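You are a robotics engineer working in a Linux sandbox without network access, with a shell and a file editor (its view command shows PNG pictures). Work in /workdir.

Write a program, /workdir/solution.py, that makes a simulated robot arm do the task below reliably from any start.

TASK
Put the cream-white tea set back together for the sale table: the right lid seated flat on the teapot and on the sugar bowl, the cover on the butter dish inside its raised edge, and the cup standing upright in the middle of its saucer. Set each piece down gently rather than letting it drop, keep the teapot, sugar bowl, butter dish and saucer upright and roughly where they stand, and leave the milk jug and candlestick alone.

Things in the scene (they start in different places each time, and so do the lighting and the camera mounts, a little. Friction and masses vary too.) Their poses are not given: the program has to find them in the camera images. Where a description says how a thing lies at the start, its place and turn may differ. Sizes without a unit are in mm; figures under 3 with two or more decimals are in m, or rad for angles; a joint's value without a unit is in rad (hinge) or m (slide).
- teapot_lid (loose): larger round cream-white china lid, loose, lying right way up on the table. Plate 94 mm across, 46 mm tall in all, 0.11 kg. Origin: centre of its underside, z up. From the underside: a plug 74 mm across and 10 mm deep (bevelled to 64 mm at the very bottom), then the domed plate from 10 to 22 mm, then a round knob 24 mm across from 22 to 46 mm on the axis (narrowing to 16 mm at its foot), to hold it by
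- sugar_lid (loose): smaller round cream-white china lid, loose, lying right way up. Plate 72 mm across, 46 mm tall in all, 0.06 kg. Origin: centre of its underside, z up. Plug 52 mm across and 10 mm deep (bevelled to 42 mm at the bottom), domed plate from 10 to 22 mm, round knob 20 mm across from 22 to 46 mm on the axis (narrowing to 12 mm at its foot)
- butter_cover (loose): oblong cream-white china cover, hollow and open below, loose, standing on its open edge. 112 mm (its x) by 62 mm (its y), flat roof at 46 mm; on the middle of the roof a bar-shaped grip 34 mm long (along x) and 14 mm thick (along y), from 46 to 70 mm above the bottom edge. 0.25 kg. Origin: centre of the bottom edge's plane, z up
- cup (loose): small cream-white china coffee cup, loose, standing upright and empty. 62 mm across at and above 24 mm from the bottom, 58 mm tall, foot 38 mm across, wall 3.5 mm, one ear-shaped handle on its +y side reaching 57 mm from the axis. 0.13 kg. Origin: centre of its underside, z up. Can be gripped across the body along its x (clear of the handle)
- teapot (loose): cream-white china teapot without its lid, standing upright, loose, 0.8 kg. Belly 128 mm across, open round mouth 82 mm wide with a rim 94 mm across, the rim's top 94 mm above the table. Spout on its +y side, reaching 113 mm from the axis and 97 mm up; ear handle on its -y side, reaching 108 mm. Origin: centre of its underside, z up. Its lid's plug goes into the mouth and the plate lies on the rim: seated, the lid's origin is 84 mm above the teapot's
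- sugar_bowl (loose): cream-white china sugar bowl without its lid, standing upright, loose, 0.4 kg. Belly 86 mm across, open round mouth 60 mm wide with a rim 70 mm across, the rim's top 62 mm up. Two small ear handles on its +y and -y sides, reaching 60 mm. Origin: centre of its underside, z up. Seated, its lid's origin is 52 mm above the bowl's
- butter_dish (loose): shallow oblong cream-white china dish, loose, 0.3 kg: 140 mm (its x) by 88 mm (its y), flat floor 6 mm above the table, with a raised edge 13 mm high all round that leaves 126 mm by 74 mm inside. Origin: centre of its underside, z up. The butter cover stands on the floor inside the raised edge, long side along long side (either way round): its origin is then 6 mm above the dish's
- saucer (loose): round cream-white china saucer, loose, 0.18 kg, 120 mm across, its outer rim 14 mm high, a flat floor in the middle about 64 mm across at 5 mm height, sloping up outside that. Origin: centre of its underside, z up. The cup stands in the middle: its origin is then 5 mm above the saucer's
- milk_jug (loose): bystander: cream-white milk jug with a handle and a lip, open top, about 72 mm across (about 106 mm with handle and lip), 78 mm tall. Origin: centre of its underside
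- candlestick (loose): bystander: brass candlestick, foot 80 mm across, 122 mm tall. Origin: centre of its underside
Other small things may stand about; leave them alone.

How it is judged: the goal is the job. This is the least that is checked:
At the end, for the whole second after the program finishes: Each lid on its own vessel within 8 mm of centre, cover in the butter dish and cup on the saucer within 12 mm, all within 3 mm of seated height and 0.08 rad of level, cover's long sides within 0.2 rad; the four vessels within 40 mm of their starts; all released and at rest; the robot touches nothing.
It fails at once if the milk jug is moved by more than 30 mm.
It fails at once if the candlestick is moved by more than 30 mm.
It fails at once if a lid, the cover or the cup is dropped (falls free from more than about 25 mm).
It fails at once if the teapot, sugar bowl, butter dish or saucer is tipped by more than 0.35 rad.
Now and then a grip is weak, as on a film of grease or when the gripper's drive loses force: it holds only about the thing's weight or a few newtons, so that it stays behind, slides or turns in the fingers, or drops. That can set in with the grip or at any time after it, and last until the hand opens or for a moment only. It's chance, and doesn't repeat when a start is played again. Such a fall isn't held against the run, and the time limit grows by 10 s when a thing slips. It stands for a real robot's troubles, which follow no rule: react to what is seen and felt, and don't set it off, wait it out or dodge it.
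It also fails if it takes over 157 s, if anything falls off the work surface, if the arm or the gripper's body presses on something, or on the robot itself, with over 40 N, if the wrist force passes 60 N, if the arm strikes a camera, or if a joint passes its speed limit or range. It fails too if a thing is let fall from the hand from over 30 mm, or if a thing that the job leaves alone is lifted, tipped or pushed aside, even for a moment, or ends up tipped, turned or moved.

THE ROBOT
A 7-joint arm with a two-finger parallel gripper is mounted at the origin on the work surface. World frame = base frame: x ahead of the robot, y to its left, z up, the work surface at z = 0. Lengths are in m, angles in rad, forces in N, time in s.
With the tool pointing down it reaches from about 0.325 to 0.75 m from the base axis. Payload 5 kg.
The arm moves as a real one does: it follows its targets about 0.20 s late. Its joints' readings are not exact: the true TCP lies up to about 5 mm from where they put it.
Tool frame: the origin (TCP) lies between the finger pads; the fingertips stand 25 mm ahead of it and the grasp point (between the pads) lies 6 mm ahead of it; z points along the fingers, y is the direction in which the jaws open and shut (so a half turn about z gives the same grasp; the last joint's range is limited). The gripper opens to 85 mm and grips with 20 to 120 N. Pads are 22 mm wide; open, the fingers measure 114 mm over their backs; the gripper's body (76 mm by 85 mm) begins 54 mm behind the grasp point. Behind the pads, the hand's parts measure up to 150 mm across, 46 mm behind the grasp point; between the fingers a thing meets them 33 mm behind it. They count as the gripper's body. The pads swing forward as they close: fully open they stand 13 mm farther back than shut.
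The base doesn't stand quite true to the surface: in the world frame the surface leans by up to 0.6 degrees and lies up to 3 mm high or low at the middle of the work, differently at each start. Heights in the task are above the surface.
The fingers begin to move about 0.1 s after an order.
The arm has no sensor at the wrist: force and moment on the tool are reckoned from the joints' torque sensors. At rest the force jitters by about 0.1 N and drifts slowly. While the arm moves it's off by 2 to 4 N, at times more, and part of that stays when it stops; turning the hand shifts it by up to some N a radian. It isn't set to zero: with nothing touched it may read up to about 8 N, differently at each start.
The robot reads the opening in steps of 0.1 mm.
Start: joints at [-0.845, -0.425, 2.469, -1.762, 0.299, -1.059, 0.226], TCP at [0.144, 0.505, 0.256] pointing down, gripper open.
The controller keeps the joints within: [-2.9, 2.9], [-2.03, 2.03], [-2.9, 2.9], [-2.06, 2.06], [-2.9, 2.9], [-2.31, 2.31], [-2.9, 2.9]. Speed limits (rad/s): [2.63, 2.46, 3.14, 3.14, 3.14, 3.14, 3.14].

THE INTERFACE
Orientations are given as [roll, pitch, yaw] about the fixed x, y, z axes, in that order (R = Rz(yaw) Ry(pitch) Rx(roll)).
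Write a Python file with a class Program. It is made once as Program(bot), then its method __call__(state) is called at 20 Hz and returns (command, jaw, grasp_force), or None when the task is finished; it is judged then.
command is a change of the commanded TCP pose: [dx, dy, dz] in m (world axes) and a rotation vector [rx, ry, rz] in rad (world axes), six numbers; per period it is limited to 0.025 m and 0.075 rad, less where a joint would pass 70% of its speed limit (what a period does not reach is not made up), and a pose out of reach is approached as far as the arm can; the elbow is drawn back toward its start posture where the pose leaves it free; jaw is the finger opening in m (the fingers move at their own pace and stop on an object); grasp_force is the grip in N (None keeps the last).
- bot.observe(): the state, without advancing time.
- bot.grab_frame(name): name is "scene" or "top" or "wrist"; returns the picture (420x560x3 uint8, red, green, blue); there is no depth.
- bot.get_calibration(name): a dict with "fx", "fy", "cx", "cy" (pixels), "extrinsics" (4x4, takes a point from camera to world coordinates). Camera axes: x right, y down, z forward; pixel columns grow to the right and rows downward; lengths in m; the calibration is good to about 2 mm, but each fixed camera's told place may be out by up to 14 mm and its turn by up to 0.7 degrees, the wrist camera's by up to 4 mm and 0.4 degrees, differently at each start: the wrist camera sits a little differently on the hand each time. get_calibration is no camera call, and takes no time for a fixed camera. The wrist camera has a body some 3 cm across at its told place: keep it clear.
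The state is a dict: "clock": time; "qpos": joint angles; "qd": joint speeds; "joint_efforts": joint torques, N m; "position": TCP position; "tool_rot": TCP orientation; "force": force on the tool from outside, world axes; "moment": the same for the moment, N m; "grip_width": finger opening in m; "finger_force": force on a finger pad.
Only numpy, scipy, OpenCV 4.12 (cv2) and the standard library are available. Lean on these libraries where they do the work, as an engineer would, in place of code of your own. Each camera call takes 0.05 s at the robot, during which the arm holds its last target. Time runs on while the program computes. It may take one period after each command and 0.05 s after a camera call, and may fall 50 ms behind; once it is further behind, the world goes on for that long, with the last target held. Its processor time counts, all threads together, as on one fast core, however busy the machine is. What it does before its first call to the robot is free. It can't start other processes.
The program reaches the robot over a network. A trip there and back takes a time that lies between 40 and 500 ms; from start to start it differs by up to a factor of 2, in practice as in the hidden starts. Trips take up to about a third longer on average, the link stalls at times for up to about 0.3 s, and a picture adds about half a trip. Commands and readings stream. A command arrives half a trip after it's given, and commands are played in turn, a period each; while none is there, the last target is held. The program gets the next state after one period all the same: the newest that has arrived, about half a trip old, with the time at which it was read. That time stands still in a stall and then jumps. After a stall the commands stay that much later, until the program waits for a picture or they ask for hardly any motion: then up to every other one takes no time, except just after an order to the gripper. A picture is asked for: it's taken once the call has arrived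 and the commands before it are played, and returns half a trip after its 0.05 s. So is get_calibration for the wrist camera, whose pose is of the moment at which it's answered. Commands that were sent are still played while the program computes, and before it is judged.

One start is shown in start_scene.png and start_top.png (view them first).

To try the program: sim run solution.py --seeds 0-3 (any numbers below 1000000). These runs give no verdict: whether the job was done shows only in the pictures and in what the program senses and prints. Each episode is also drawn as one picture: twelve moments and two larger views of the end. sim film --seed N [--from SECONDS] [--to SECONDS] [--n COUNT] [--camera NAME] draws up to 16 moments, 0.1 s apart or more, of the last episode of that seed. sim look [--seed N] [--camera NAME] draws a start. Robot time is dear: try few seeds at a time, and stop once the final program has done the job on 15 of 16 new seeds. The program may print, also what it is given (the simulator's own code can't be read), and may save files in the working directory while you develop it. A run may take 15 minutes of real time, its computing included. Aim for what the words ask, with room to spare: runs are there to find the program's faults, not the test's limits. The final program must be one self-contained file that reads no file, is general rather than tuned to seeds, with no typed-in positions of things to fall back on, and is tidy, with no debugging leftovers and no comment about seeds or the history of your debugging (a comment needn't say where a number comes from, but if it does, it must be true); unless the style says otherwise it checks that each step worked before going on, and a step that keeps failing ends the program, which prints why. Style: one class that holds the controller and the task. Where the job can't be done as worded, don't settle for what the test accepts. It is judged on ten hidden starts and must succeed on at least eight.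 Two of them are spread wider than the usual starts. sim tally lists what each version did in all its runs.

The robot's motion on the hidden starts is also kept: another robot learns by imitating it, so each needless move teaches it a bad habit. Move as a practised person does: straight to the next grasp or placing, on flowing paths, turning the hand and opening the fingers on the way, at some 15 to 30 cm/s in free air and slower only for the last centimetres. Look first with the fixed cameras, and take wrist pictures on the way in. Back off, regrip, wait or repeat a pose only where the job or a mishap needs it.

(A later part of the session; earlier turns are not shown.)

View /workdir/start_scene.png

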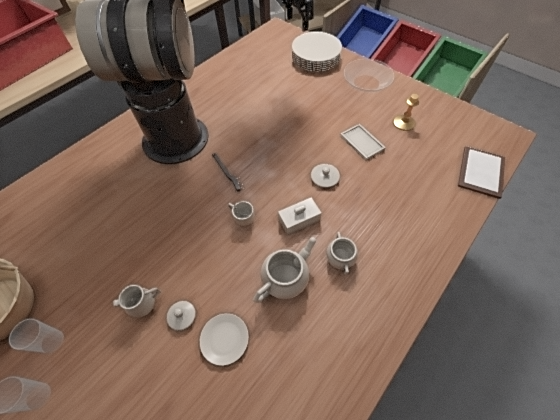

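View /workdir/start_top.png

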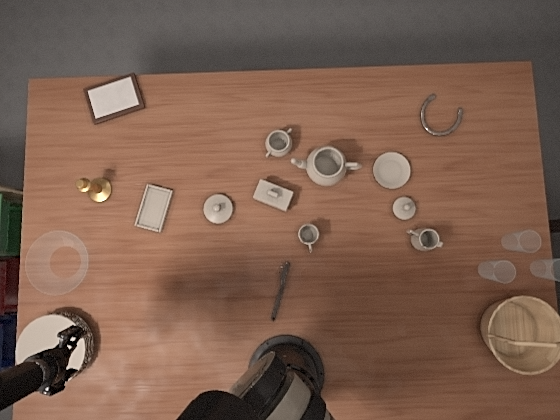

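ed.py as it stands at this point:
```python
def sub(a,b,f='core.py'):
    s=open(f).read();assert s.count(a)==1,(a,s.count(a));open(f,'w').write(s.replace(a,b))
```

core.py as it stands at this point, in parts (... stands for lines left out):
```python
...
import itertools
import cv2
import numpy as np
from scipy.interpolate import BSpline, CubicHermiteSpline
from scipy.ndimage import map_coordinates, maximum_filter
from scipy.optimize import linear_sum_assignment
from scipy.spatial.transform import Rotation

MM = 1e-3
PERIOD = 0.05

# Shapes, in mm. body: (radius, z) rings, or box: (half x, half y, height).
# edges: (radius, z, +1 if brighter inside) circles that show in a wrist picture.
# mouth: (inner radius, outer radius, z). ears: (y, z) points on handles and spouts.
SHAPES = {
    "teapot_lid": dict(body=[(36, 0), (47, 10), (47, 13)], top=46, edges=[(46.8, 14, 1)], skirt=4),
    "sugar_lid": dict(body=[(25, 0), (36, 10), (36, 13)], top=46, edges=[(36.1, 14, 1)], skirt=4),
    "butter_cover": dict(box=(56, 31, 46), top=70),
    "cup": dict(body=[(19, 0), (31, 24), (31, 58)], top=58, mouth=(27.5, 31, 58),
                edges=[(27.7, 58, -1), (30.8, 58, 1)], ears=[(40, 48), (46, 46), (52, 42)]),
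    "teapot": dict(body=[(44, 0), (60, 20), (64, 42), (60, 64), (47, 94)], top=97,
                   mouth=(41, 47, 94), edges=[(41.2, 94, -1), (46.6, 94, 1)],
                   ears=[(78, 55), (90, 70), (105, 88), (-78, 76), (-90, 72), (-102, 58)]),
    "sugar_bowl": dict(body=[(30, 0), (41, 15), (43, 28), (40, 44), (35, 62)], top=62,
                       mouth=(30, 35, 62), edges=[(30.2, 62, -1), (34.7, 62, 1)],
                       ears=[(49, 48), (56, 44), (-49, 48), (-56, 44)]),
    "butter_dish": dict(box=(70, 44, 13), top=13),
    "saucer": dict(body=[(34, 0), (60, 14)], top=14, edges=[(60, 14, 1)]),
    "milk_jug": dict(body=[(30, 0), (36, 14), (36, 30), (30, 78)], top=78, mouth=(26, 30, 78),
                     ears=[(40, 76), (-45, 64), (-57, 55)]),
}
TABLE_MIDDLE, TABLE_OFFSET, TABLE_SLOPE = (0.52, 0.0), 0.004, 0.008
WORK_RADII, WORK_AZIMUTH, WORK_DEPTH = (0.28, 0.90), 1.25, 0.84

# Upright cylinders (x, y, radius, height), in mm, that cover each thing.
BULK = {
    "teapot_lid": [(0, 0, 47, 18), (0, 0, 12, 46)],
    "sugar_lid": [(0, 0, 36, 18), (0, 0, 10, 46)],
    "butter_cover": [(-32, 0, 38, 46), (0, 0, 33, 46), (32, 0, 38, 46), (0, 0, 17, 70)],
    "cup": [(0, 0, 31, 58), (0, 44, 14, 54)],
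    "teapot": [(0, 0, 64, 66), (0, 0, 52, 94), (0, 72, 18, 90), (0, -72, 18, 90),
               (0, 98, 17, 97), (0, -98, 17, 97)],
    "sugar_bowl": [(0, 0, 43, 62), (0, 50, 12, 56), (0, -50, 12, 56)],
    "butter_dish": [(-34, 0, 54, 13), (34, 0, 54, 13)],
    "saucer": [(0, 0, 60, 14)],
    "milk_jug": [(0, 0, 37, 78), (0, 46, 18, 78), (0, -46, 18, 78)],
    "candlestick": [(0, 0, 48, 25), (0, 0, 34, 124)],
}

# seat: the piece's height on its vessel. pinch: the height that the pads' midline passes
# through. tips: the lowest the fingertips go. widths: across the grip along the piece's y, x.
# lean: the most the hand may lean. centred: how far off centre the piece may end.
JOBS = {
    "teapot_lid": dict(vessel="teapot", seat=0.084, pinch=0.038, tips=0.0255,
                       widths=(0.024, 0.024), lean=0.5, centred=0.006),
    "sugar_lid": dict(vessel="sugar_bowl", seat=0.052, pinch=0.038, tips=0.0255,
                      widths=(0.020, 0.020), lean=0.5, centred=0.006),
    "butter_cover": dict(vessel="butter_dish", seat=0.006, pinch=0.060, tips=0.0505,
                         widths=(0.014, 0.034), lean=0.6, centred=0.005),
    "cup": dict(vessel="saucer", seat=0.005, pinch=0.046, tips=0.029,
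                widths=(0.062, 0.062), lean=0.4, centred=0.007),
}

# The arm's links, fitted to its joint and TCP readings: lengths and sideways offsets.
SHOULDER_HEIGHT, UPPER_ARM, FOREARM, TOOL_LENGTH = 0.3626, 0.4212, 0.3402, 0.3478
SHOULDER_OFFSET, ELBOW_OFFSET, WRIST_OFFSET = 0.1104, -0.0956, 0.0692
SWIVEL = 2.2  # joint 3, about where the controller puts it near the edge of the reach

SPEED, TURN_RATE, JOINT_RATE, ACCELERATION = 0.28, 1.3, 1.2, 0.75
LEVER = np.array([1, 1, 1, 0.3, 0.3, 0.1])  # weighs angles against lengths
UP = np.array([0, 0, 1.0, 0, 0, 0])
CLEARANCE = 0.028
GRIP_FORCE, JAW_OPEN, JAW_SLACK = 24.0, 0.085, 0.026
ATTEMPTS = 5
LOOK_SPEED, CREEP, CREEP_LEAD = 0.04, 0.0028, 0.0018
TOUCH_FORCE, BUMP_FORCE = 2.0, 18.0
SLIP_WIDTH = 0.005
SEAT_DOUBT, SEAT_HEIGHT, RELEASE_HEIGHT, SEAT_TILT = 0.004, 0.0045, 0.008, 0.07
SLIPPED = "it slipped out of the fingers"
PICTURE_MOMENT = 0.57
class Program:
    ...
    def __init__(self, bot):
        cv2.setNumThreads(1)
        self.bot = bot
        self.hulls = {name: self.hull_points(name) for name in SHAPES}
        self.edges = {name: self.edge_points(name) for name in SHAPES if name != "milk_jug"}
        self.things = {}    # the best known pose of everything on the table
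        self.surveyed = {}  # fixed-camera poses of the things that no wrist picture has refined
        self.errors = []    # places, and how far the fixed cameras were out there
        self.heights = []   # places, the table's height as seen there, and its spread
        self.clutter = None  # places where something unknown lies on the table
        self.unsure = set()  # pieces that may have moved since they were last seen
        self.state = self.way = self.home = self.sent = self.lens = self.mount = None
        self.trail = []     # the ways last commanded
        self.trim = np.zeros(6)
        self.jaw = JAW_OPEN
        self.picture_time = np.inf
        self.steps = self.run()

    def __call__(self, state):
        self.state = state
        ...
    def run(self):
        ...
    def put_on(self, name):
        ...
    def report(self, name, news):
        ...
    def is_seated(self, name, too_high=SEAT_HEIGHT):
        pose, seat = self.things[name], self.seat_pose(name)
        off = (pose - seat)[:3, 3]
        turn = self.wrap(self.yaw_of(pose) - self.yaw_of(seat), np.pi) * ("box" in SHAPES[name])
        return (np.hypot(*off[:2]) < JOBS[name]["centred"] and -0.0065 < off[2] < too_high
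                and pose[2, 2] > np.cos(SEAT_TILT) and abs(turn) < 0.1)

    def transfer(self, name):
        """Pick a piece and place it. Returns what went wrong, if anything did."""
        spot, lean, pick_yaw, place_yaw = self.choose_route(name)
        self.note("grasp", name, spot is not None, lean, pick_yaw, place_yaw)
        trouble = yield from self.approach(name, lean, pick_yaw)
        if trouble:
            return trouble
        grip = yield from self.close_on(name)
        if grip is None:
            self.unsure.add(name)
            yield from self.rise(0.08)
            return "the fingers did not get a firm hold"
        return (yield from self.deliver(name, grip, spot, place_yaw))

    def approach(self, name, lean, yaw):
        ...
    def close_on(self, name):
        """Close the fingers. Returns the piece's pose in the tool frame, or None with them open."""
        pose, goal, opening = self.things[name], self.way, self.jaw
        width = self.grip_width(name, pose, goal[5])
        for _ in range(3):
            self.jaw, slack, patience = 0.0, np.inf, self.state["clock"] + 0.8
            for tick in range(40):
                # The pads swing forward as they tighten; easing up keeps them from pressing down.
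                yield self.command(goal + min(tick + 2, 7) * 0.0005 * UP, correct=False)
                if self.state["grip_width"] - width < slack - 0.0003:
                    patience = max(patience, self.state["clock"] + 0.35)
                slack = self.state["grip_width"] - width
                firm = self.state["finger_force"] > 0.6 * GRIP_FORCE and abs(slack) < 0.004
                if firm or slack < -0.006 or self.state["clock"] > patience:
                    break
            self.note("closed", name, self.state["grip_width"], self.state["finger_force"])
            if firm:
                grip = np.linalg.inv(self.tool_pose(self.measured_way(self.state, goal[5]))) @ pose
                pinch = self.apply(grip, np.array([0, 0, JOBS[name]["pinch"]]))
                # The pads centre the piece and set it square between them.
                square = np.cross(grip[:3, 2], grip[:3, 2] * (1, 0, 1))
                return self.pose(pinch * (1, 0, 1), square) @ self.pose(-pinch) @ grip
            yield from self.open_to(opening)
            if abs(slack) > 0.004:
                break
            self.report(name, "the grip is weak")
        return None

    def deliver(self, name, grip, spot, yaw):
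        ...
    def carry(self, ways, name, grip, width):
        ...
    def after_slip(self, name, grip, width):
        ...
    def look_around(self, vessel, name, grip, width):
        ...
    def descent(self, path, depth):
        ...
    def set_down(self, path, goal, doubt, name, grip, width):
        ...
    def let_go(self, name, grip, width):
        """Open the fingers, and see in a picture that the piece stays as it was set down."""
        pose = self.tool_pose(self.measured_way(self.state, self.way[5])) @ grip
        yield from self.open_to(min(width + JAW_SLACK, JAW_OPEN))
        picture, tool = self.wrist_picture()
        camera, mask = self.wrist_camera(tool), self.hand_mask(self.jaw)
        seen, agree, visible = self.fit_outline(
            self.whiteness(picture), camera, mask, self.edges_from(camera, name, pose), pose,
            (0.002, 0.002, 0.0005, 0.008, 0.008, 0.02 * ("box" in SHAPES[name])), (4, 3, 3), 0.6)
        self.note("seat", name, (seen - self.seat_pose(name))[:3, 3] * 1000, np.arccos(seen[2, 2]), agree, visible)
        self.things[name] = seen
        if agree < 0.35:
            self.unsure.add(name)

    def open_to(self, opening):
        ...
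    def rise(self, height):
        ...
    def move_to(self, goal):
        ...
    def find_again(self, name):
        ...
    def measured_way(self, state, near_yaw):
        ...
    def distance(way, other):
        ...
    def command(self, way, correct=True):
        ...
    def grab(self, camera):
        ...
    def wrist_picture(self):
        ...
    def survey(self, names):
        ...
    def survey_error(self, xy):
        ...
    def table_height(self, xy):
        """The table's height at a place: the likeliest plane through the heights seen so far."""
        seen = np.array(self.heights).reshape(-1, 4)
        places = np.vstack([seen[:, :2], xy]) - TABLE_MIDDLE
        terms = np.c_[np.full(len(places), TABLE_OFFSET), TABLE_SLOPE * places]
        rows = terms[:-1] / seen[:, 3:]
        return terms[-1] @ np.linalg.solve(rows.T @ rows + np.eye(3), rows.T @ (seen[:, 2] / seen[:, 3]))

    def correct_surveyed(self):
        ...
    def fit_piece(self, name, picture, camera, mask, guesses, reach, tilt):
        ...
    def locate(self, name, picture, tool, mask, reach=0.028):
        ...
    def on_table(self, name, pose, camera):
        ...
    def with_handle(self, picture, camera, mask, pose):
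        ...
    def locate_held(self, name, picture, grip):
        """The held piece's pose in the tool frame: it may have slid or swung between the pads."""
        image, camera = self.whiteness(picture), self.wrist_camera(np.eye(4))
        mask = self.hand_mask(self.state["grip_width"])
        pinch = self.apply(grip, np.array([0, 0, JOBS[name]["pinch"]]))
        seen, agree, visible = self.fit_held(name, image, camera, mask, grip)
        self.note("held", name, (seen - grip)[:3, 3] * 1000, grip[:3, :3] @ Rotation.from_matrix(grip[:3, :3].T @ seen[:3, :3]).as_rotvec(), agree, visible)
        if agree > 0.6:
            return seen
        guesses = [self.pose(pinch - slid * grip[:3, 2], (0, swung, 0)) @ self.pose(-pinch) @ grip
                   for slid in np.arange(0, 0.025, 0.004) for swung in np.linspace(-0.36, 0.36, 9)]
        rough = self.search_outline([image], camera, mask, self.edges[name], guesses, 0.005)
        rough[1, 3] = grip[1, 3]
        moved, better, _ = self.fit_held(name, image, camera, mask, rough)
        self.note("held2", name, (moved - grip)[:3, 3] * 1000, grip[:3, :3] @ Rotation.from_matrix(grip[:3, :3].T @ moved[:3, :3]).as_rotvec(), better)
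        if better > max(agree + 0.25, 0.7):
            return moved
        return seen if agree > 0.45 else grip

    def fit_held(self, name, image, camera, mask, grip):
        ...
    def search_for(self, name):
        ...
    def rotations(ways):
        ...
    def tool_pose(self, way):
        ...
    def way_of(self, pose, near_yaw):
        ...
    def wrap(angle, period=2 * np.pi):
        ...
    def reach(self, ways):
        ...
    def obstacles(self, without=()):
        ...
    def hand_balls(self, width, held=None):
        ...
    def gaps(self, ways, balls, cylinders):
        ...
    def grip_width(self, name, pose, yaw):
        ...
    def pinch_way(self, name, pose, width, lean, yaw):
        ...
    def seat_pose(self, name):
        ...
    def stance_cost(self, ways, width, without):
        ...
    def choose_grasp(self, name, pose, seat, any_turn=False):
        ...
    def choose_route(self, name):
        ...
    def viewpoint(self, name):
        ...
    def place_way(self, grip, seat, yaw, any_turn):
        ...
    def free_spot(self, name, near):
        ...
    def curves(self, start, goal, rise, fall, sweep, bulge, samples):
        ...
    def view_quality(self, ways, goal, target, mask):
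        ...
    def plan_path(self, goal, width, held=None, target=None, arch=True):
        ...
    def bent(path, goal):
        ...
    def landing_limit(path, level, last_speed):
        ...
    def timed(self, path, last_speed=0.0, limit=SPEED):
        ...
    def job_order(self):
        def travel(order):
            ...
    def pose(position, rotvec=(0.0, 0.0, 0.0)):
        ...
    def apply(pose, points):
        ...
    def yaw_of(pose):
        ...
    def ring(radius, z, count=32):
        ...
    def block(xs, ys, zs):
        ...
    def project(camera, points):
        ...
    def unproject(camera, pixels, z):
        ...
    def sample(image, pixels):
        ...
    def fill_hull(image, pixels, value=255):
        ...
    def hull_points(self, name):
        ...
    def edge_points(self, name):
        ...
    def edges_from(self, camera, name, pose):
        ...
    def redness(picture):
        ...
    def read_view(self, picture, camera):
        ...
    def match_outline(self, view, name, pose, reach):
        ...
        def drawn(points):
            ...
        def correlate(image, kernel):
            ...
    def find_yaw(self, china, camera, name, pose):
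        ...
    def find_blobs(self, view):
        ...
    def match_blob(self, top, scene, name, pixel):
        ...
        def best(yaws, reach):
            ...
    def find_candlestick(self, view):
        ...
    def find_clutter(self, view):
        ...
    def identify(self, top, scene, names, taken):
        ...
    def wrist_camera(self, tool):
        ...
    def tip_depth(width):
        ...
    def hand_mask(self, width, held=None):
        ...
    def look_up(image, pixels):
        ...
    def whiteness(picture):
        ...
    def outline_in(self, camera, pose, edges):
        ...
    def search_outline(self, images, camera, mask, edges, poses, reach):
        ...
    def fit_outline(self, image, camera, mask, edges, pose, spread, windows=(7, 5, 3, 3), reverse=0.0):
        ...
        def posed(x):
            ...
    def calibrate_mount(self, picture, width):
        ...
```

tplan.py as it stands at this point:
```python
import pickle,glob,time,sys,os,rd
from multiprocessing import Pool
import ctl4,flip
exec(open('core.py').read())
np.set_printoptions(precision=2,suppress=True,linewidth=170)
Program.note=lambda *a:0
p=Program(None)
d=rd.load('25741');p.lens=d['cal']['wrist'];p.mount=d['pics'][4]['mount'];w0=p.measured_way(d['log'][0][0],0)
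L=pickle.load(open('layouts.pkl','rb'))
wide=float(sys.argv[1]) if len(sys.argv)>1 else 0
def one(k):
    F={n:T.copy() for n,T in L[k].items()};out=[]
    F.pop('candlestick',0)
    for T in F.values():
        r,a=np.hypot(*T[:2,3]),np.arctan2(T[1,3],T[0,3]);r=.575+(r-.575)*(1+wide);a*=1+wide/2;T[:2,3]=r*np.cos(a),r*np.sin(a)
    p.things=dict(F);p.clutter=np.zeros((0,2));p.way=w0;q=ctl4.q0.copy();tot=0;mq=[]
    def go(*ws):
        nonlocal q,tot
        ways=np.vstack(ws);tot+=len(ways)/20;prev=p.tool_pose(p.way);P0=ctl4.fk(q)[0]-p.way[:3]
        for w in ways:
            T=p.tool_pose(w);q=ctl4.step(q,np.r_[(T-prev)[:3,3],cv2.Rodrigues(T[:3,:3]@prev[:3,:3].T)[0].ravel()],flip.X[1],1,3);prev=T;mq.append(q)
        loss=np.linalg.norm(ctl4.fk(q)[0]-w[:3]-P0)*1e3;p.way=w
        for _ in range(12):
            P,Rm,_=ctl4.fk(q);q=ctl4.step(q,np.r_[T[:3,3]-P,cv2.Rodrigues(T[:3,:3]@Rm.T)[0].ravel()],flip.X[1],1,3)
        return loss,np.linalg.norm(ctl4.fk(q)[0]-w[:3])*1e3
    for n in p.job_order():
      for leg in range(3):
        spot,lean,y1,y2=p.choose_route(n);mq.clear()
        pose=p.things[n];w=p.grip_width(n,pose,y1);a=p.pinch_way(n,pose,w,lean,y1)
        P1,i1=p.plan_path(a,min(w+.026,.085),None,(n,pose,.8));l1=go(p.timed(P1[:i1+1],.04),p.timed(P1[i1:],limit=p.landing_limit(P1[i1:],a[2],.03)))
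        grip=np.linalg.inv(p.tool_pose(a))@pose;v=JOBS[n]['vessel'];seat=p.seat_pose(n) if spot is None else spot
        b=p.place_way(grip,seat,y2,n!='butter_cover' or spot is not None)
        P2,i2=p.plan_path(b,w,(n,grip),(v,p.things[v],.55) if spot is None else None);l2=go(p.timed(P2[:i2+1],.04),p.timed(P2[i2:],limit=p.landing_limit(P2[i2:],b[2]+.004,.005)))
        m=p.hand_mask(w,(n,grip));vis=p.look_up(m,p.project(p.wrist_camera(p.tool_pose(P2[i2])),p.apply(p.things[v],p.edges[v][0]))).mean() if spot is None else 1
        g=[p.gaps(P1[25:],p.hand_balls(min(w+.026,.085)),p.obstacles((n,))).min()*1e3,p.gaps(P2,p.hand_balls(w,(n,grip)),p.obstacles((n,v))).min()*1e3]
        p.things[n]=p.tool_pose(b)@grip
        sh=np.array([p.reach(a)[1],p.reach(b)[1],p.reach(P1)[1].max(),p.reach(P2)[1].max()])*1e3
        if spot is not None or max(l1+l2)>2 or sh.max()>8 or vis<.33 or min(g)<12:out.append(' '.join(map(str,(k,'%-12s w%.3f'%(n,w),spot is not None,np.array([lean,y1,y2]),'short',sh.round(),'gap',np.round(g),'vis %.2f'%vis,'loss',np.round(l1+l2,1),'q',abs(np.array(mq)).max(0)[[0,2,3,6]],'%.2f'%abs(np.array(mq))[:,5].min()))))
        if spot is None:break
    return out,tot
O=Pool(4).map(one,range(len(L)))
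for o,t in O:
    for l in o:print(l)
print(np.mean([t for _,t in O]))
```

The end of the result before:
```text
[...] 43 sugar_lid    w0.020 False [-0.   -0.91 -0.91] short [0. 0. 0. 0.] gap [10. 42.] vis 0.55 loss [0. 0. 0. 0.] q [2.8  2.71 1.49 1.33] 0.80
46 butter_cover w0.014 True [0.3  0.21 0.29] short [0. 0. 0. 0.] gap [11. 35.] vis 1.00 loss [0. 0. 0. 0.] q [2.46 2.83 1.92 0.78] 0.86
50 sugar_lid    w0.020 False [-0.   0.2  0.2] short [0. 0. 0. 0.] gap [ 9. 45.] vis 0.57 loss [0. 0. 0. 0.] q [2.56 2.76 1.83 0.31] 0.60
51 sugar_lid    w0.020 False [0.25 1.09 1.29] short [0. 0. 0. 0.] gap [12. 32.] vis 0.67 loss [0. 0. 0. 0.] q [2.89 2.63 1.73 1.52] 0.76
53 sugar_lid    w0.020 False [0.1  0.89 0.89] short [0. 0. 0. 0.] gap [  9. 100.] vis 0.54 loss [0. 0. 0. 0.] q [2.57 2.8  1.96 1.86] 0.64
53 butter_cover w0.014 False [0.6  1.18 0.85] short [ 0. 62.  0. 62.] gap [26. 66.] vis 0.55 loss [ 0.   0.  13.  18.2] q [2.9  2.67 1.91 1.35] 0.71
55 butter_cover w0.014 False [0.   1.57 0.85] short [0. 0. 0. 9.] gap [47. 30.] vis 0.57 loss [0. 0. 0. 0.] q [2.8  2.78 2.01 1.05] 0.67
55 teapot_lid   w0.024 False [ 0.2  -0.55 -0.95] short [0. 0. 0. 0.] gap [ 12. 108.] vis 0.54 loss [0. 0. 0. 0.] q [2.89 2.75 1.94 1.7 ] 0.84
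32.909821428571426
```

```bash
cd /workdir && sed -i 's/lean=0.6, centred/lean=0.75, centred/; s/lean=0.5, centred/lean=0.6, centred/; s/lean=0.4, centred/lean=0.55, centred/' core.py && sed -i 's/or sh.max()>8 or vis<.33 or min(g)<12/or sh.max()>25 or vis<.25 or abs(lean)>.61 or min(g)<8/' tplan.py && export OMP_NUM_THREADS=1 OPENBLAS_NUM_THREADS=1; python3 tplan.py 0.25; python3 tplan.py
```

```text
2 butter_cover w0.014 False [ 0.65 -0.45  1.24] short [0. 0. 0. 0.] gap [12. 12.] vis 0.56 loss [0. 0. 0. 0.] q [2.89 2.81 1.41 1.28] 0.83
4 butter_cover w0.034 True [0.3  0.   0.09] short [8. 0. 8. 8.] gap [12. 90.] vis 1.00 loss [0. 0. 0. 0.] q [2.9  2.66 1.77 0.88] 0.97
4 butter_cover w0.034 False [ 0.5   0.09 -3.93] short [ 0. 70.  0. 70.] gap [64. 62.] vis 0.58 loss [ 0.   0.  13.   5.4] q [2.9  2.56 1.95 2.36] 0.84
6 butter_cover w0.034 True [0.15 1.   1.09] short [0. 0. 0. 0.] gap [32. 28.] vis 1.00 loss [0. 0. 0. 0.] q [2.9  2.74 1.85 1.68] 0.66
8 butter_cover w0.034 True [0.75 0.39 1.29] short [4. 0. 4. 4.] gap [31. 35.] vis 1.00 loss [0. 0. 0. 0.] q [2.9  2.71 1.68 1.12] 0.86
8 butter_cover w0.014 False [-0.45 -0.28 -0.97] short [11. 54. 11. 54.] gap [63. 43.] vis 0.50 loss [0.  0.  6.2 6.1] q [2.9  2.75 1.99 1.15] 0.12
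9 butter_cover w0.034 False [0.75 0.45 1.45] short [0. 0. 0. 5.] gap [31. 29.] vis 0.58 loss [0. 0. 0. 0.] q [2.56 2.74 1.98 1.72] 0.74
11 butter_cover w0.014 False [-0.25 -2.08 -0.85] short [53.  0. 66. 57.] gap [13. 26.] vis 0.56 loss [8.1 0.  0.  0. ] q [2.9  2.51 2.05 1.57] 0.55
16 butter_cover w0.014 False [0.55 1.   0.97] short [0. 0. 0. 0.] gap [26. 50.] vis 0.24 loss [0. 0. 0. 0.] q [2.63 2.58 1.94 1.14] 0.93
21 butter_cover w0.034 False [ 0.75  0.67 -0.39] short [0. 0. 6. 1.] gap [31. 33.] vis 0.57 loss [0. 0. 0. 0.] q [2.89 2.83 1.97 1.8 ] 0.77
42 butter_cover w0.014 True [ 0.   -1.69 -1.31] short [0. 0. 0. 0.] gap [22. 34.] vis 1.00 loss [0. 0. 0. 0.] q [2.89 2.63 1.86 1.26] 0.73
43 cup          w0.062 False [ 0.1  -1.11 -0.91] short [68.  0. 68. 68.] gap [36. 31.] vis 0.68 loss [ 8.1 13.5  0.   0. ] q [2.9  2.67 2.06 1.53] 0.90
46 butter_cover w0.014 True [0.3  0.21 0.29] short [0. 0. 0. 0.] gap [11. 35.] vis 1.00 loss [0. 0. 0. 0.] q [2.46 2.83 1.92 0.78] 0.86
53 butter_cover w0.014 False [0.75 1.18 0.85] short [ 0. 46.  0. 46.] gap [26. 65.] vis 0.67 loss [0.  0.  5.9 5.9] q [2.9  2.67 1.87 1.22] 0.78
32.83392857142857
8 butter_cover w0.034 True [0.5  0.39 0.29] short [0. 0. 0. 0.] gap [32. 39.] vis 1.00 loss [0. 0. 0. 0.] q [2.89 2.72 1.54 0.94] 0.98
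23 teapot_lid   w0.024 False [0.15 1.29 1.29] short [ 0.  0.  0. 25.] gap [99. 47.] vis 0.56 loss [0. 0. 1. 0.] q [2.89 2.76 2.06 1.9 ] 0.74
41 cup          w0.062 False [0.25 1.33 1.33] short [0. 0. 0. 0.] gap [25.  5.] vis 0.71 loss [0. 0. 0. 0.] q [2.36 2.79 2.   0.97] 0.66
46 butter_cover w0.034 False [-0.75 -1.36 -2.48] short [0. 0. 0. 0.] gap [14.  8.] vis 0.55 loss [0. 0. 0. 0.] q [2.74 2.78 1.91 2.41] 0.74
54 butter_cover w0.014 False [ 0.05 -0.91  0.21] short [0. 0. 0. 0.] gap [23.  8.] vis 0.58 loss [0. 0. 0. 0.] q [2.89 2.72 1.94 0.83] 0.74
31.155357142857145
```

```bash
cd /workdir && python3 - <<'E'
from ed import sub
sub("lean=0.75, centred","lean=0.7, centred")
s=open('core.py').read()
sub('''# Shapes, in mm. body: (radius, z) rings, or box: (half x, half y, height).
# edges: (radius, z, +1 if brighter inside) circles that show in a wrist picture.
# mouth: (inner radius, outer radius, z). ears: (y, z) points on handles and spouts.
''','''# Shapes, in mm. body: (radius, z) rings, or box: (half x, half y, height). top: overall height.
# edges: (radius, z, +1 if brighter inside) circles that show in a wrist picture.
# skirt: how much lower a lid's outline lies on the side that faces the camera.
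# mouth: (inner radius, outer radius, z). ears: (y, z) points on handles and spouts.
''')
s=open('core.py').read();a=s.index('TABLE_MIDDLE, TABLE_OFFSET');b=s.index('# Upright cylinders')
s=s[:a]+'\n'+s[b:]
a=s.index('SPEED, TURN_RATE');b=s.index('class Program')
s=s[:a]+'''# The part of the table that is searched, and how far its plane may be from z = 0 (one sigma).
WORK_RADII, WORK_AZIMUTH, WORK_DEPTH = (0.28, 0.90), 1.25, 0.84
WORK_MIDDLE, TABLE_OFFSET, TABLE_SLOPE = (0.52, 0.0), 0.004, 0.008

# Motion.
SPEED, TURN_RATE, JOINT_RATE, ACCELERATION = 0.28, 1.3, 1.2, 0.75
LOOK_SPEED = 0.04      # on arriving where a wrist picture is taken
CREEP = 0.0028         # speed at which a piece meets its seat
CREEP_LEAD = 0.0018    # how far the creeping target may run ahead of the arm
CLEARANCE = 0.028      # wanted between the hand or its load and other things
PICTURE_MOMENT = 0.57  # when a picture is taken, as a share of the time its call lasts
LEVER = np.array([1, 1, 1, 0.3, 0.3, 0.1])  # weighs angles against lengths
UP = np.array([0, 0, 1.0, 0, 0, 0])

# Gripping and setting down.
GRIP_FORCE, TOUCH_FORCE, BUMP_FORCE = 24.0, 2.0, 18.0
JAW_OPEN = 0.085
JAW_SLACK = 0.026       # how much wider than a piece the fingers open
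SLIP_WIDTH = 0.005      # fingers that close this much further have lost the piece
SEAT_DOUBT = 0.004      # a piece may touch this far above where its seat was seen
SEAT_HEIGHT, SEAT_DEPTH, SEAT_TILT = 0.0045, 0.0065, 0.07  # limits for a seated piece
RELEASE_HEIGHT = 0.008  # a piece that touches higher than this is never let go
ATTEMPTS = 5
SLIPPED = "it slipped out of the fingers"


'''+s[b:]
s=s.replace('- TABLE_MIDDLE','- WORK_MIDDLE').replace('-0.0065 < off[2]','-SEAT_DEPTH < off[2]')
a=s.index('        self.things = {} ');b=s.index('        self.steps = self.run()')
s=s[:a]+'''        self.things = {}     # the best known pose of everything on the table
        self.surveyed = {}   # fixed-camera poses of the things that no wrist picture has refined
        self.errors = []     # places, and how far the fixed cameras were out there
        self.heights = []    # places, the table's height as seen there, and its spread
        self.clutter = None  # places where something unknown lies on the table
        self.unsure = set()  # pieces that may have moved since they were last seen
        self.state = None
        self.lens = self.mount = None  # the wrist camera's calibration, and its pose on the tool
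        self.picture_time = np.inf     # the shortest that a camera call has taken
        self.home = self.way = None    # the way at the start, and the way last commanded
        self.trail = []                # the ways commanded in the last second
        self.trim = np.zeros(6)        # added to each way, to make up for motion the robot dropped
        self.sent = None               # the pose that the commands add up to
        self.jaw = JAW_OPEN
'''+s[b:]
open('core.py','w').write(s)
E
cat > final.sh <<'E'
python3 - <<'P'
import re
s=''.join(l for l in open('core.py') if not l.lstrip().startswith('self.note('))
s=s.replace('seen, agree, visible = self.fit_outline(\n','seen, agree, _ = self.fit_outline(\n').replace('seen, agree, visible = self.fit_held(','seen, agree, _ = self.fit_held(')
open('solution.py','w').write(s)
P
E
sh final.sh; awk 'length>108{print FILENAME":"FNR": "length}' solution.py; python3 -m pyflakes solution.py 2>&1 | head; sed -n 1,520p solution.py
```

```text
solution.py:200: 109
solution.py:468: 110
solution.py:520: 120
solution.py:570: 110
solution.py:713: 109
"""Put the tea set together: both lids on, the cover in its dish, the cup on its saucer.

The fixed cameras find every piece. Wrist pictures on the way in refine the piece to pick,
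then the piece in the hand and its vessel; one more, while the fingers open, checks the seat.
Where the arm cannot reach with the tool straight down, the hand leans about its jaw axis
while the piece stays level. Lengths are in m; poses are 4x4 matrices in the base frame.
"""
import itertools

import cv2
import numpy as np
from scipy.interpolate import BSpline, CubicHermiteSpline
from scipy.ndimage import map_coordinates, maximum_filter
from scipy.optimize import linear_sum_assignment
from scipy.spatial.transform import Rotation

MM = 1e-3
PERIOD = 0.05

# Shapes, in mm. body: (radius, z) rings, or box: (half x, half y, height). top: overall height.
# edges: (radius, z, +1 if brighter inside) circles that show in a wrist picture.
# skirt: how much lower a lid's outline lies on the side that faces the camera.
# mouth: (inner radius, outer radius, z). ears: (y, z) points on handles and spouts.
SHAPES = {
    "teapot_lid": dict(body=[(36, 0), (47, 10), (47, 13)], top=46, edges=[(46.8, 14, 1)], skirt=4),
    "sugar_lid": dict(body=[(25, 0), (36, 10), (36, 13)], top=46, edges=[(36.1, 14, 1)], skirt=4),
    "butter_cover": dict(box=(56, 31, 46), top=70),
    "cup": dict(body=[(19, 0), (31, 24), (31, 58)], top=58, mouth=(27.5, 31, 58),
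                edges=[(27.7, 58, -1), (30.8, 58, 1)], ears=[(40, 48), (46, 46), (52, 42)]),
    "teapot": dict(body=[(44, 0), (60, 20), (64, 42), (60, 64), (47, 94)], top=97,
                   mouth=(41, 47, 94), edges=[(41.2, 94, -1), (46.6, 94, 1)],
                   ears=[(78, 55), (90, 70), (105, 88), (-78, 76), (-90, 72), (-102, 58)]),
    "sugar_bowl": dict(body=[(30, 0), (41, 15), (43, 28), (40, 44), (35, 62)], top=62,
                       mouth=(30, 35, 62), edges=[(30.2, 62, -1), (34.7, 62, 1)],
                       ears=[(49, 48), (56, 44), (-49, 48), (-56, 44)]),
    "butter_dish": dict(box=(70, 44, 13), top=13),
    "saucer": dict(body=[(34, 0), (60, 14)], top=14, edges=[(60, 14, 1)]),
    "milk_jug": dict(body=[(30, 0), (36, 14), (36, 30), (30, 78)], top=78, mouth=(26, 30, 78),
                     ears=[(40, 76), (-45, 64), (-57, 55)]),
}

# Upright cylinders (x, y, radius, height), in mm, that cover each thing.
BULK = {
    "teapot_lid": [(0, 0, 47, 18), (0, 0, 12, 46)],
    "sugar_lid": [(0, 0, 36, 18), (0, 0, 10, 46)],
    "butter_cover": [(-32, 0, 38, 46), (0, 0, 33, 46), (32, 0, 38, 46), (0, 0, 17, 70)],
    "cup": [(0, 0, 31, 58), (0, 44, 14, 54)],
    "teapot": [(0, 0, 64, 66), (0, 0, 52, 94), (0, 72, 18, 90), (0, -72, 18, 90),
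               (0, 98, 17, 97), (0, -98, 17, 97)],
    "sugar_bowl": [(0, 0, 43, 62), (0, 50, 12, 56), (0, -50, 12, 56)],
    "butter_dish": [(-34, 0, 54, 13), (34, 0, 54, 13)],
    "saucer": [(0, 0, 60, 14)],
    "milk_jug": [(0, 0, 37, 78), (0, 46, 18, 78), (0, -46, 18, 78)],
    "candlestick": [(0, 0, 48, 25), (0, 0, 34, 124)],
}

# seat: the piece's height on its vessel. pinch: the height that the pads' midline passes
# through. tips: the lowest the fingertips go. widths: across the grip along the piece's y, x.
# lean: the most the hand may lean. centred: how far off centre the piece may end.
JOBS = {
    "teapot_lid": dict(vessel="teapot", seat=0.084, pinch=0.038, tips=0.0255,
                       widths=(0.024, 0.024), lean=0.6, centred=0.006),
    "sugar_lid": dict(vessel="sugar_bowl", seat=0.052, pinch=0.038, tips=0.0255,
                      widths=(0.020, 0.020), lean=0.6, centred=0.006),
    "butter_cover": dict(vessel="butter_dish", seat=0.006, pinch=0.060, tips=0.0505,
                         widths=(0.014, 0.034), lean=0.7, centred=0.005),
    "cup": dict(vessel="saucer", seat=0.005, pinch=0.046, tips=0.029,
                widths=(0.062, 0.062), lean=0.55, centred=0.007),
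}

# The arm's links, fitted to its joint and TCP readings: lengths and sideways offsets.
SHOULDER_HEIGHT, UPPER_ARM, FOREARM, TOOL_LENGTH = 0.3626, 0.4212, 0.3402, 0.3478
SHOULDER_OFFSET, ELBOW_OFFSET, WRIST_OFFSET = 0.1104, -0.0956, 0.0692
SWIVEL = 2.2  # joint 3, about where the controller puts it near the edge of the reach

# The part of the table that is searched, and how far its plane may be from z = 0 (one sigma).
WORK_RADII, WORK_AZIMUTH, WORK_DEPTH = (0.28, 0.90), 1.25, 0.84
WORK_MIDDLE, TABLE_OFFSET, TABLE_SLOPE = (0.52, 0.0), 0.004, 0.008

# Motion.
SPEED, TURN_RATE, JOINT_RATE, ACCELERATION = 0.28, 1.3, 1.2, 0.75
LOOK_SPEED = 0.04      # on arriving where a wrist picture is taken
CREEP = 0.0028         # speed at which a piece meets its seat
CREEP_LEAD = 0.0018    # how far the creeping target may run ahead of the arm
CLEARANCE = 0.028      # wanted between the hand or its load and other things
PICTURE_MOMENT = 0.57  # when a picture is taken, as a share of the time its call lasts
LEVER = np.array([1, 1, 1, 0.3, 0.3, 0.1])  # weighs angles against lengths
UP = np.array([0, 0, 1.0, 0, 0, 0])

# Gripping and setting down.
GRIP_FORCE, TOUCH_FORCE, BUMP_FORCE = 24.0, 2.0, 18.0
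JAW_OPEN = 0.085
JAW_SLACK = 0.026       # how much wider than a piece the fingers open
SLIP_WIDTH = 0.005      # fingers that close this much further have lost the piece
SEAT_DOUBT = 0.004      # a piece may touch this far above where its seat was seen
SEAT_HEIGHT, SEAT_DEPTH, SEAT_TILT = 0.0045, 0.0065, 0.07  # limits for a seated piece
RELEASE_HEIGHT = 0.008  # a piece that touches higher than this is never let go
ATTEMPTS = 5
SLIPPED = "it slipped out of the fingers"


class Program:
    """The controller and the task. Each step is a generator that yields one command a period."""

    def __init__(self, bot):
        cv2.setNumThreads(1)
        self.bot = bot
        self.hulls = {name: self.hull_points(name) for name in SHAPES}
        self.edges = {name: self.edge_points(name) for name in SHAPES if name != "milk_jug"}
        self.things = {}     # the best known pose of everything on the table
        self.surveyed = {}   # fixed-camera poses of the things that no wrist picture has refined
        self.errors = []     # places, and how far the fixed cameras were out there
        self.heights = []    # places, the table's height as seen there, and its spread
        self.clutter = None  # places where something unknown lies on the table
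        self.unsure = set()  # pieces that may have moved since they were last seen
        self.state = None
        self.lens = self.mount = None  # the wrist camera's calibration, and its pose on the tool
        self.picture_time = np.inf     # the shortest that a camera call has taken
        self.home = self.way = None    # the way at the start, and the way last commanded
        self.trail = []                # the ways commanded in the last second
        self.trim = np.zeros(6)        # added to each way, to make up for motion the robot dropped
        self.sent = None               # the pose that the commands add up to
        self.jaw = JAW_OPEN
        self.steps = self.run()

    def __call__(self, state):
        self.state = state
        try:
            return next(self.steps, None)
        except RuntimeError as reason:
            print(f"Stopped at {state['clock']:.1f} s: {reason}.")
            return None

    # ------------------------------------------------------------------ the task

    def run(self):
        self.home = self.way = self.measured_way(self.state, 0.0)
        self.sent = self.tool_pose(self.way)
        self.lens = self.bot.get_calibration("wrist")
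        self.mount = np.linalg.inv(self.sent) @ self.lens["extrinsics"]
        self.calibrate_mount(self.grab("wrist"), self.state["grip_width"])
        self.survey(SHAPES)
        for name in self.job_order():
            yield from self.put_on(name)
        while self.unsure:
            yield from self.put_on(min(self.unsure))
        yield from self.rise(0.08)
        print("The tea set is together.")

    def put_on(self, name):
        """Bring one piece to its seat, trying again after each mishap."""
        for _ in range(ATTEMPTS):
            if name in self.unsure:
                yield from self.find_again(name)
                if self.is_seated(name, SEAT_HEIGHT / 2):
                    break
            trouble = yield from self.transfer(name)
            if trouble:
                self.report(name, trouble)
            elif self.is_seated(name):
                break
        else:
            yield from self.rise(0.08)
            raise RuntimeError(f"the {name} is not on its seat after {ATTEMPTS} attempts")
        x, y, z = (self.things[name] - self.seat_pose(name))[:3, 3] / MM
        self.report(name, f"seated, {np.hypot(x, y):.1f} mm off centre, {z:+.1f} mm in height")

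    def report(self, name, news):
        print(f"{self.state['clock']:.1f} s, {name}: {news}.")

    def is_seated(self, name, too_high=SEAT_HEIGHT):
        pose, seat = self.things[name], self.seat_pose(name)
        off = (pose - seat)[:3, 3]
        turn = self.wrap(self.yaw_of(pose) - self.yaw_of(seat), np.pi) * ("box" in SHAPES[name])
        return (np.hypot(*off[:2]) < JOBS[name]["centred"] and -SEAT_DEPTH < off[2] < too_high
                and pose[2, 2] > np.cos(SEAT_TILT) and abs(turn) < 0.1)

    def transfer(self, name):
        """Pick a piece and place it. Returns what went wrong, if anything did."""
        spot, lean, pick_yaw, place_yaw = self.choose_route(name)
        trouble = yield from self.approach(name, lean, pick_yaw)
        if trouble:
            return trouble
        grip = yield from self.close_on(name)
        if grip is None:
            self.unsure.add(name)
            yield from self.rise(0.08)
            return "the fingers did not get a firm hold"
        return (yield from self.deliver(name, grip, spot, place_yaw))

    def approach(self, name, lean, yaw):
        """Bring the open fingers around a piece, correcting by a picture on the way in."""
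        pose = self.things[name]
        width = self.grip_width(name, pose, yaw)
        opening = min(width + JAW_SLACK, JAW_OPEN)
        start = self.way
        path, look = self.plan_path(self.pinch_way(name, pose, width, lean, yaw), opening,
                                    target=(name, pose, 0.8))
        for way in self.timed(path[:look + 1], LOOK_SPEED):
            if np.linalg.norm(way[:3] - start[:3]) > 0.06 or np.linalg.norm(way[:3] - path[look, :3]) < 0.04:
                self.jaw = opening
            yield self.command(way)
        picture, tool = self.wrist_picture()
        if not self.locate(name, picture, tool, self.hand_mask(self.state["grip_width"])):
            self.unsure.add(name)
            return "it is not where it was expected"
        seen = self.things[name]
        if name == "butter_cover":
            yaw += self.wrap(self.yaw_of(seen) - self.yaw_of(pose), np.pi)
        elif name == "cup" and abs(self.wrap(yaw - self.yaw_of(seen) - np.pi / 2, np.pi)) > 0.95:
            return "its handle is in the fingers' way"
        goal = self.pinch_way(name, seen, width, lean, yaw)
        path = self.bent(path[look:], goal)
        calm = self.state["force"]
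        for way in [*self.timed(path, limit=self.landing_limit(path, goal[2] + 0.002, 0.03)), *[goal] * 40]:
            yield self.command(way)
            if np.linalg.norm(self.state["force"] - calm) > BUMP_FORCE:
                self.way = self.measured_way(self.state, yaw)
                break
            if self.distance(self.measured_way(self.state, yaw), goal) < 0.0055:
                self.way = goal
                return None
        self.unsure.add(name)
        yield from self.rise(0.08)
        return "the hand could not get down to it"

    def close_on(self, name):
        """Close the fingers. Returns the piece's pose in the tool frame, or None with them open."""
        pose, goal, opening = self.things[name], self.way, self.jaw
        width = self.grip_width(name, pose, goal[5])
        for _ in range(3):
            self.jaw, slack, patience = 0.0, np.inf, self.state["clock"] + 0.8
            for tick in range(40):
                # The pads swing forward as they tighten; easing up keeps them from pressing down.
                yield self.command(goal + min(tick + 2, 7) * 0.0005 * UP, correct=False)
                if self.state["grip_width"] - width < slack - 0.0003:
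                    patience = max(patience, self.state["clock"] + 0.35)
                slack = self.state["grip_width"] - width
                firm = self.state["finger_force"] > 0.6 * GRIP_FORCE and abs(slack) < 0.004
                if firm or slack < -0.006 or self.state["clock"] > patience:
                    break
            if firm:
                grip = np.linalg.inv(self.tool_pose(self.measured_way(self.state, goal[5]))) @ pose
                pinch = self.apply(grip, np.array([0, 0, JOBS[name]["pinch"]]))
                # The pads centre the piece and set it square between them.
                square = np.cross(grip[:3, 2], grip[:3, 2] * (1, 0, 1))
                return self.pose(pinch * (1, 0, 1), square) @ self.pose(-pinch) @ grip
            yield from self.open_to(opening)
            if abs(slack) > 0.004:
                break
            self.report(name, "the grip is weak")
        return None

    def deliver(self, name, grip, spot, yaw):
        """Carry the held piece to its vessel (or to a spot on the table) and set it down."""
        vessel = JOBS[name]["vessel"] if spot is None else None
        width = self.state["grip_width"]
        any_turn = name != "butter_cover" or not vessel
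        too_high = SEAT_HEIGHT if vessel else RELEASE_HEIGHT
        for _ in range(ATTEMPTS):
            seat = self.seat_pose(name) if vessel else spot
            path, look = self.plan_path(self.place_way(grip, seat, yaw, any_turn), width, (name, grip),
                                        (vessel, self.things[vessel], 0.55) if vessel else None)
            near = np.linalg.norm(path[:look + 1, :3] - path[look, :3], axis=1) < 0.005
            ways = self.timed(path[:look + 1], LOOK_SPEED, np.where(near, LOOK_SPEED, SPEED))
            if not (yield from self.carry(ways, name, grip, width)):
                return SLIPPED
            picture, tool = self.wrist_picture()
            expected, grip = grip, self.locate_held(name, picture, grip)
            if vessel:
                if not self.locate(vessel, picture, tool, self.hand_mask(width, (name, grip))):
                    if not (yield from self.look_around(vessel, name, grip, width)):
                        return SLIPPED
                    continue
                seat = self.seat_pose(name)
            goal = self.place_way(grip, seat, yaw, any_turn)
            doubt = SEAT_DOUBT + 0.5 * max(expected[2, 3] - grip[2, 3], 0)
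            height = yield from self.set_down(path[look:], goal, doubt, name, grip, width)
            if height is None:
                return SLIPPED
            if height < too_high:
                yield from self.let_go(name, grip, width)
                if vessel and (name in self.unsure or not self.is_seated(name)):
                    self.unsure.add(name)
                    return "it does not look seated"
                return None
            self.report(name, f"it touched {height / MM:.0f} mm too high")
            too_high = RELEASE_HEIGHT
        if vessel:
            yield from self.deliver(name, grip, self.free_spot(name, self.way[:2]), yaw)
            yield from self.rise(0.08)
        raise RuntimeError(f"the {name} cannot be set down on the {vessel or 'table'}")

    def carry(self, ways, name, grip, width):
        """Follow the ways. False, with the hand stopped and open, if the piece is lost."""
        for way in ways:
            yield self.command(way)
            if self.state["grip_width"] < width - SLIP_WIDTH:
                yield from self.after_slip(name, grip, width)
                return False
        return True

    def after_slip(self, name, grip, width):
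        """Come to a stop, open the hand, and note where the piece should have come down."""
        fell = self.tool_pose(self.measured_way(self.state, self.way[5])) @ grip
        self.things[name] = self.pose((*fell[:2, 3], self.table_height(fell[:2, 3])),
                                      (0, 0, self.yaw_of(fell)))
        self.unsure |= {other for other in JOBS
                        if np.linalg.norm(self.things[other][:2, 3] - fell[:2, 3]) < 0.11}
        step = self.trail[-1] - self.trail[-2]
        step[2] = max(step[2], 0)
        self.jaw = min(width + JAW_SLACK, JAW_OPEN)
        for share in np.linspace(0.85, 0, 7):
            yield self.command(self.way + share * step)

    def look_around(self, vessel, name, grip, width):
        """Look for a vessel from higher up, piece in hand. False if the piece slips meanwhile."""
        behind = -np.r_[np.cos(self.way[5]), np.sin(self.way[5]), 0, 0, 0, 0]
        back = np.linspace(self.way, self.way + 0.06 * UP + 0.04 * behind, 41)
        if not (yield from self.carry(self.timed(back), name, grip, width)):
            return False
        picture, tool = self.wrist_picture()
        self.locate(vessel, picture, tool, self.hand_mask(width, (name, grip)), reach=0.06)
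        return True

    def descent(self, path, depth):
        """The ways along the path, then creeping on down by depth.

        Contact is stiff, so the creep holds while the link stalls and keeps close to the arm.
        """
        yield from self.timed(path, CREEP, self.landing_limit(path, path[-1, 2], CREEP))[:-2]
        sunk, clock = 0.0, None
        while sunk < depth:
            if self.state["clock"] != clock:
                ahead = self.state["position"][2] - self.way[2] > CREEP_LEAD
                sunk += CREEP * PERIOD * (0.25 if ahead else 1)
            clock = self.state["clock"]
            yield path[-1] - sunk * UP

    def set_down(self, path, goal, doubt, name, grip, width):
        """Follow the path to goal, creeping from doubt above it, until the piece touches.

        Returns how far above the goal that was, or None if the piece slipped out.
        """
        forces = []
        for way in self.descent(self.bent(path, goal + doubt * UP), doubt + 0.009):
            height = self.state["position"][2] - goal[2]
            forces.append(self.state["force"][2])
            threshold = TOUCH_FORCE + np.interp(height - doubt, (0.001, 0.016), (0, 5.5))
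            if len(forces) > 8 and forces[-1] - np.median(forces[-9:-2]) > threshold:
                break
            if self.state["grip_width"] < width - SLIP_WIDTH:
                yield from self.after_slip(name, grip, width)
                return None
            yield self.command(way, correct=height > doubt)
        self.way = self.way + (self.state["position"][2] + 0.001 - self.way[2]) * UP
        return height

    def let_go(self, name, grip, width):
        """Open the fingers, and see in a picture that the piece stays as it was set down."""
        pose = self.tool_pose(self.measured_way(self.state, self.way[5])) @ grip
        yield from self.open_to(min(width + JAW_SLACK, JAW_OPEN))
        picture, tool = self.wrist_picture()
        camera, mask = self.wrist_camera(tool), self.hand_mask(self.jaw)
        seen, agree, _ = self.fit_outline(
            self.whiteness(picture), camera, mask, self.edges_from(camera, name, pose), pose,
            (0.002, 0.002, 0.0005, 0.008, 0.008, 0.02 * ("box" in SHAPES[name])), (4, 3, 3), 0.6)
        self.things[name] = seen
        if agree < 0.35:
            self.unsure.add(name)

    def open_to(self, opening):
        """Open the fingers, returning as soon as they have begun to part."""
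        closed, self.jaw = self.state["grip_width"], opening
        for _ in range(20):
            yield self.command(self.way, correct=False)
            if self.state["grip_width"] > closed + 0.001:
                break

    def rise(self, height):
        for way in self.timed(self.way + np.linspace(0, height, 41)[:, None] * UP):
            yield self.command(way)

    def move_to(self, goal):
        for way in self.timed(self.plan_path(goal, self.jaw, arch=False)[0]):
            yield self.command(way)

    def find_again(self, name):
        """Look for a piece from here, then from above its last place, then with the fixed cameras."""
        self.unsure.remove(name)
        if self.way[2] > self.things[name][2, 3] + 0.11 and self.search_for(name):
            return
        yield from self.move_to(self.viewpoint(name))
        if self.search_for(name):
            return
        yield from self.move_to(self.home)
        self.survey([name])
        yield from self.move_to(self.viewpoint(name))
        if not self.search_for(name):
            raise RuntimeError(f"the {name} is not to be found standing the right way up")

    # ------------------------------------------------------------------ the controller

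    def measured_way(self, state, near_yaw):
        pose = self.pose(state["position"])
        pose[:3, :3] = Rotation.from_euler("xyz", state["tool_rot"]).as_matrix()
        return self.way_of(pose, near_yaw)

    @staticmethod
    def distance(way, other):
        return np.linalg.norm((way - other) * LEVER)

    def command(self, way, correct=True):
        """The command that steps to this way.

        Near a joint limit the robot drops part of a step. So what the arm stays off the
        commanded trail, beyond its usual sway, is trimmed back in.
        """
        self.trail = self.trail[-19:] + [way]
        if correct and len(self.trail) == 20:
            trail = np.array(self.trail) * LEVER
            step = np.diff(trail, axis=0)
            offset = self.measured_way(self.state, way[5]) * LEVER - trail[:-1]
            along = np.clip((offset * step).sum(1) / ((step ** 2).sum(1) + 1e-12), 0, 1)
            offset -= along[:, None] * step
            size = np.linalg.norm(offset, axis=1)
            sway = 0.001 + 0.7 * np.linalg.norm(step[-15:], axis=1).max()
            if size.min() > 0.05:
                raise RuntimeError("the arm cannot follow its path")
            if size.min() > sway:
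                self.trim -= 0.1 * (1 - sway / size.min()) * offset[np.argmin(size)] / LEVER
        self.way = way
        pose = self.tool_pose(way + self.trim)
        turn = cv2.Rodrigues(pose[:3, :3] @ self.sent[:3, :3].T)[0].ravel()
        command = np.r_[(pose - self.sent)[:3, 3], turn]
        self.sent = pose
        return command, self.jaw, GRIP_FORCE

    def grab(self, camera):
        asked = self.bot.observe()["clock"]
        picture = self.bot.grab_frame(camera)
        self.state = self.bot.observe()
        self.picture_time = min(self.picture_time, self.state["clock"] - asked)
        return picture

    def wrist_picture(self):
        """A wrist picture and the tool pose at the moment it was taken.

        The arm is still settling, so that pose lies between the readings before and after.
        If the link stalled meanwhile there is no telling where, and the picture is taken again.
        """
        for _ in range(3):
            before = self.state
            picture = self.grab("wrist")
            first, last = (self.measured_way(state, self.way[5]) for state in (before, self.state))
            stalled = self.state["clock"] - before["clock"] > 1.3 * self.picture_time + 0.06
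            if not stalled or self.distance(first, last) < 0.005:
                break
        moved, span = self.state["qpos"] - before["qpos"], self.state["clock"] - before["clock"]
        rates = [state["qd"] @ moved * span / (moved @ moved + 1e-6) for state in (before, self.state)]
        share = CubicHermiteSpline((0, 1), (0, 1), rates)(PICTURE_MOMENT)
        return picture, self.tool_pose(first + share * (last - first))

    # ------------------------------------------------------------------ finding things

    def survey(self, names):
        """Find the named pieces with the fixed cameras."""
        views = [self.read_view(self.grab(name), self.bot.get_calibration(name)) for name in ("top", "scene")]
        standing = [pose[:2, 3] for name, pose in self.things.items() if name not in names]
        found = self.identify(*views, list(names), standing)
        missing = set(names) - found.keys() - {"milk_jug"}
        if missing:
            raise RuntimeError(f"the fixed cameras do not show the {' or the '.join(sorted(missing))}")
        candlestick = self.find_candlestick(views[0])
        if candlestick is not None:
            found["candlestick"] = self.pose((*candlestick, 0))
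        self.surveyed.update(found)
        self.correct_surveyed()
        self.clutter = self.find_clutter(views[0])

    def survey_error(self, xy):
        """How far the fixed cameras should be out at a place, by the wrist pictures so far."""
        weights = np.array([1 / (0.02 + np.sum((at - xy) ** 2)) for at, _ in self.errors])
        errors = np.array([error for _, error in self.errors]).reshape(-1, 2)
        return weights @ errors / (weights.sum() + 0.5)

    def table_height(self, xy):
        """The table's height at a place: the likeliest plane through the heights seen so far."""
        seen = np.array(self.heights).reshape(-1, 4)
        places = np.vstack([seen[:, :2], xy]) - WORK_MIDDLE
        terms = np.c_[np.full(len(places), TABLE_OFFSET), TABLE_SLOPE * places]
        rows = terms[:-1] / seen[:, 3:]
        return terms[-1] @ np.linalg.solve(rows.T @ rows + np.eye(3), rows.T @ (seen[:, 2] / seen[:, 3]))

    def correct_surveyed(self):
        for name, rough in self.surveyed.items():
            xy = rough[:2, 3] + self.survey_error(rough[:2, 3])
            self.things[name] = self.pose((*xy, self.table_height(xy)), (0, 0, self.yaw_of(rough)))

    def fit_piece(self, name, picture, camera, mask, guesses, reach, tilt):
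        """The best fit near any of the guessed poses, as fit_outline returns it."""
        image = self.whiteness(picture)
        cues = [image] if "mouth" in SHAPES[name] else [image, -2 * self.redness(picture)]
        clear = cv2.erode(mask.astype(np.uint8), np.ones((13, 13))) > 0
        rough = self.search_outline(cues, camera, clear, self.edges[name], guesses, reach)
        edges = self.edges_from(camera, name, rough)
        spread = (0.005, 0.005, 0.005, tilt, tilt, 0.05 * ("box" in SHAPES[name]))
        fits = [self.fit_outline(image, camera, mask, edges, rough, spread)]
        if fits[0][1] < 0.6:
            fits += [self.fit_outline(image, camera, mask, edges, self.pose(shift) @ rough, spread)
                     for shift in self.ring(4, 0, 5)]
        return max(fits, key=lambda fit: fit[1])

    def locate(self, name, picture, tool, mask, reach=0.028):
        """Refine the pose of a thing that stands about where it is thought to. True if it does."""
        pose, camera = self.things[name], self.wrist_camera(tool)
        turns = np.linspace(-0.15, 0.15, 13) if "box" in SHAPES[name] else [0]
        guesses = [pose @ self.pose((0, 0, 0), (0, 0, turn)) for turn in turns]
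        seen, agree, visible = self.fit_piece(name, picture, camera, mask, guesses, reach, 0.004)
        if agree < (0.42 if "mouth" in SHAPES[name] else 0.68) or visible < 0.2 or abs(seen[2, 3] - pose[2, 3]) > 0.015:
```

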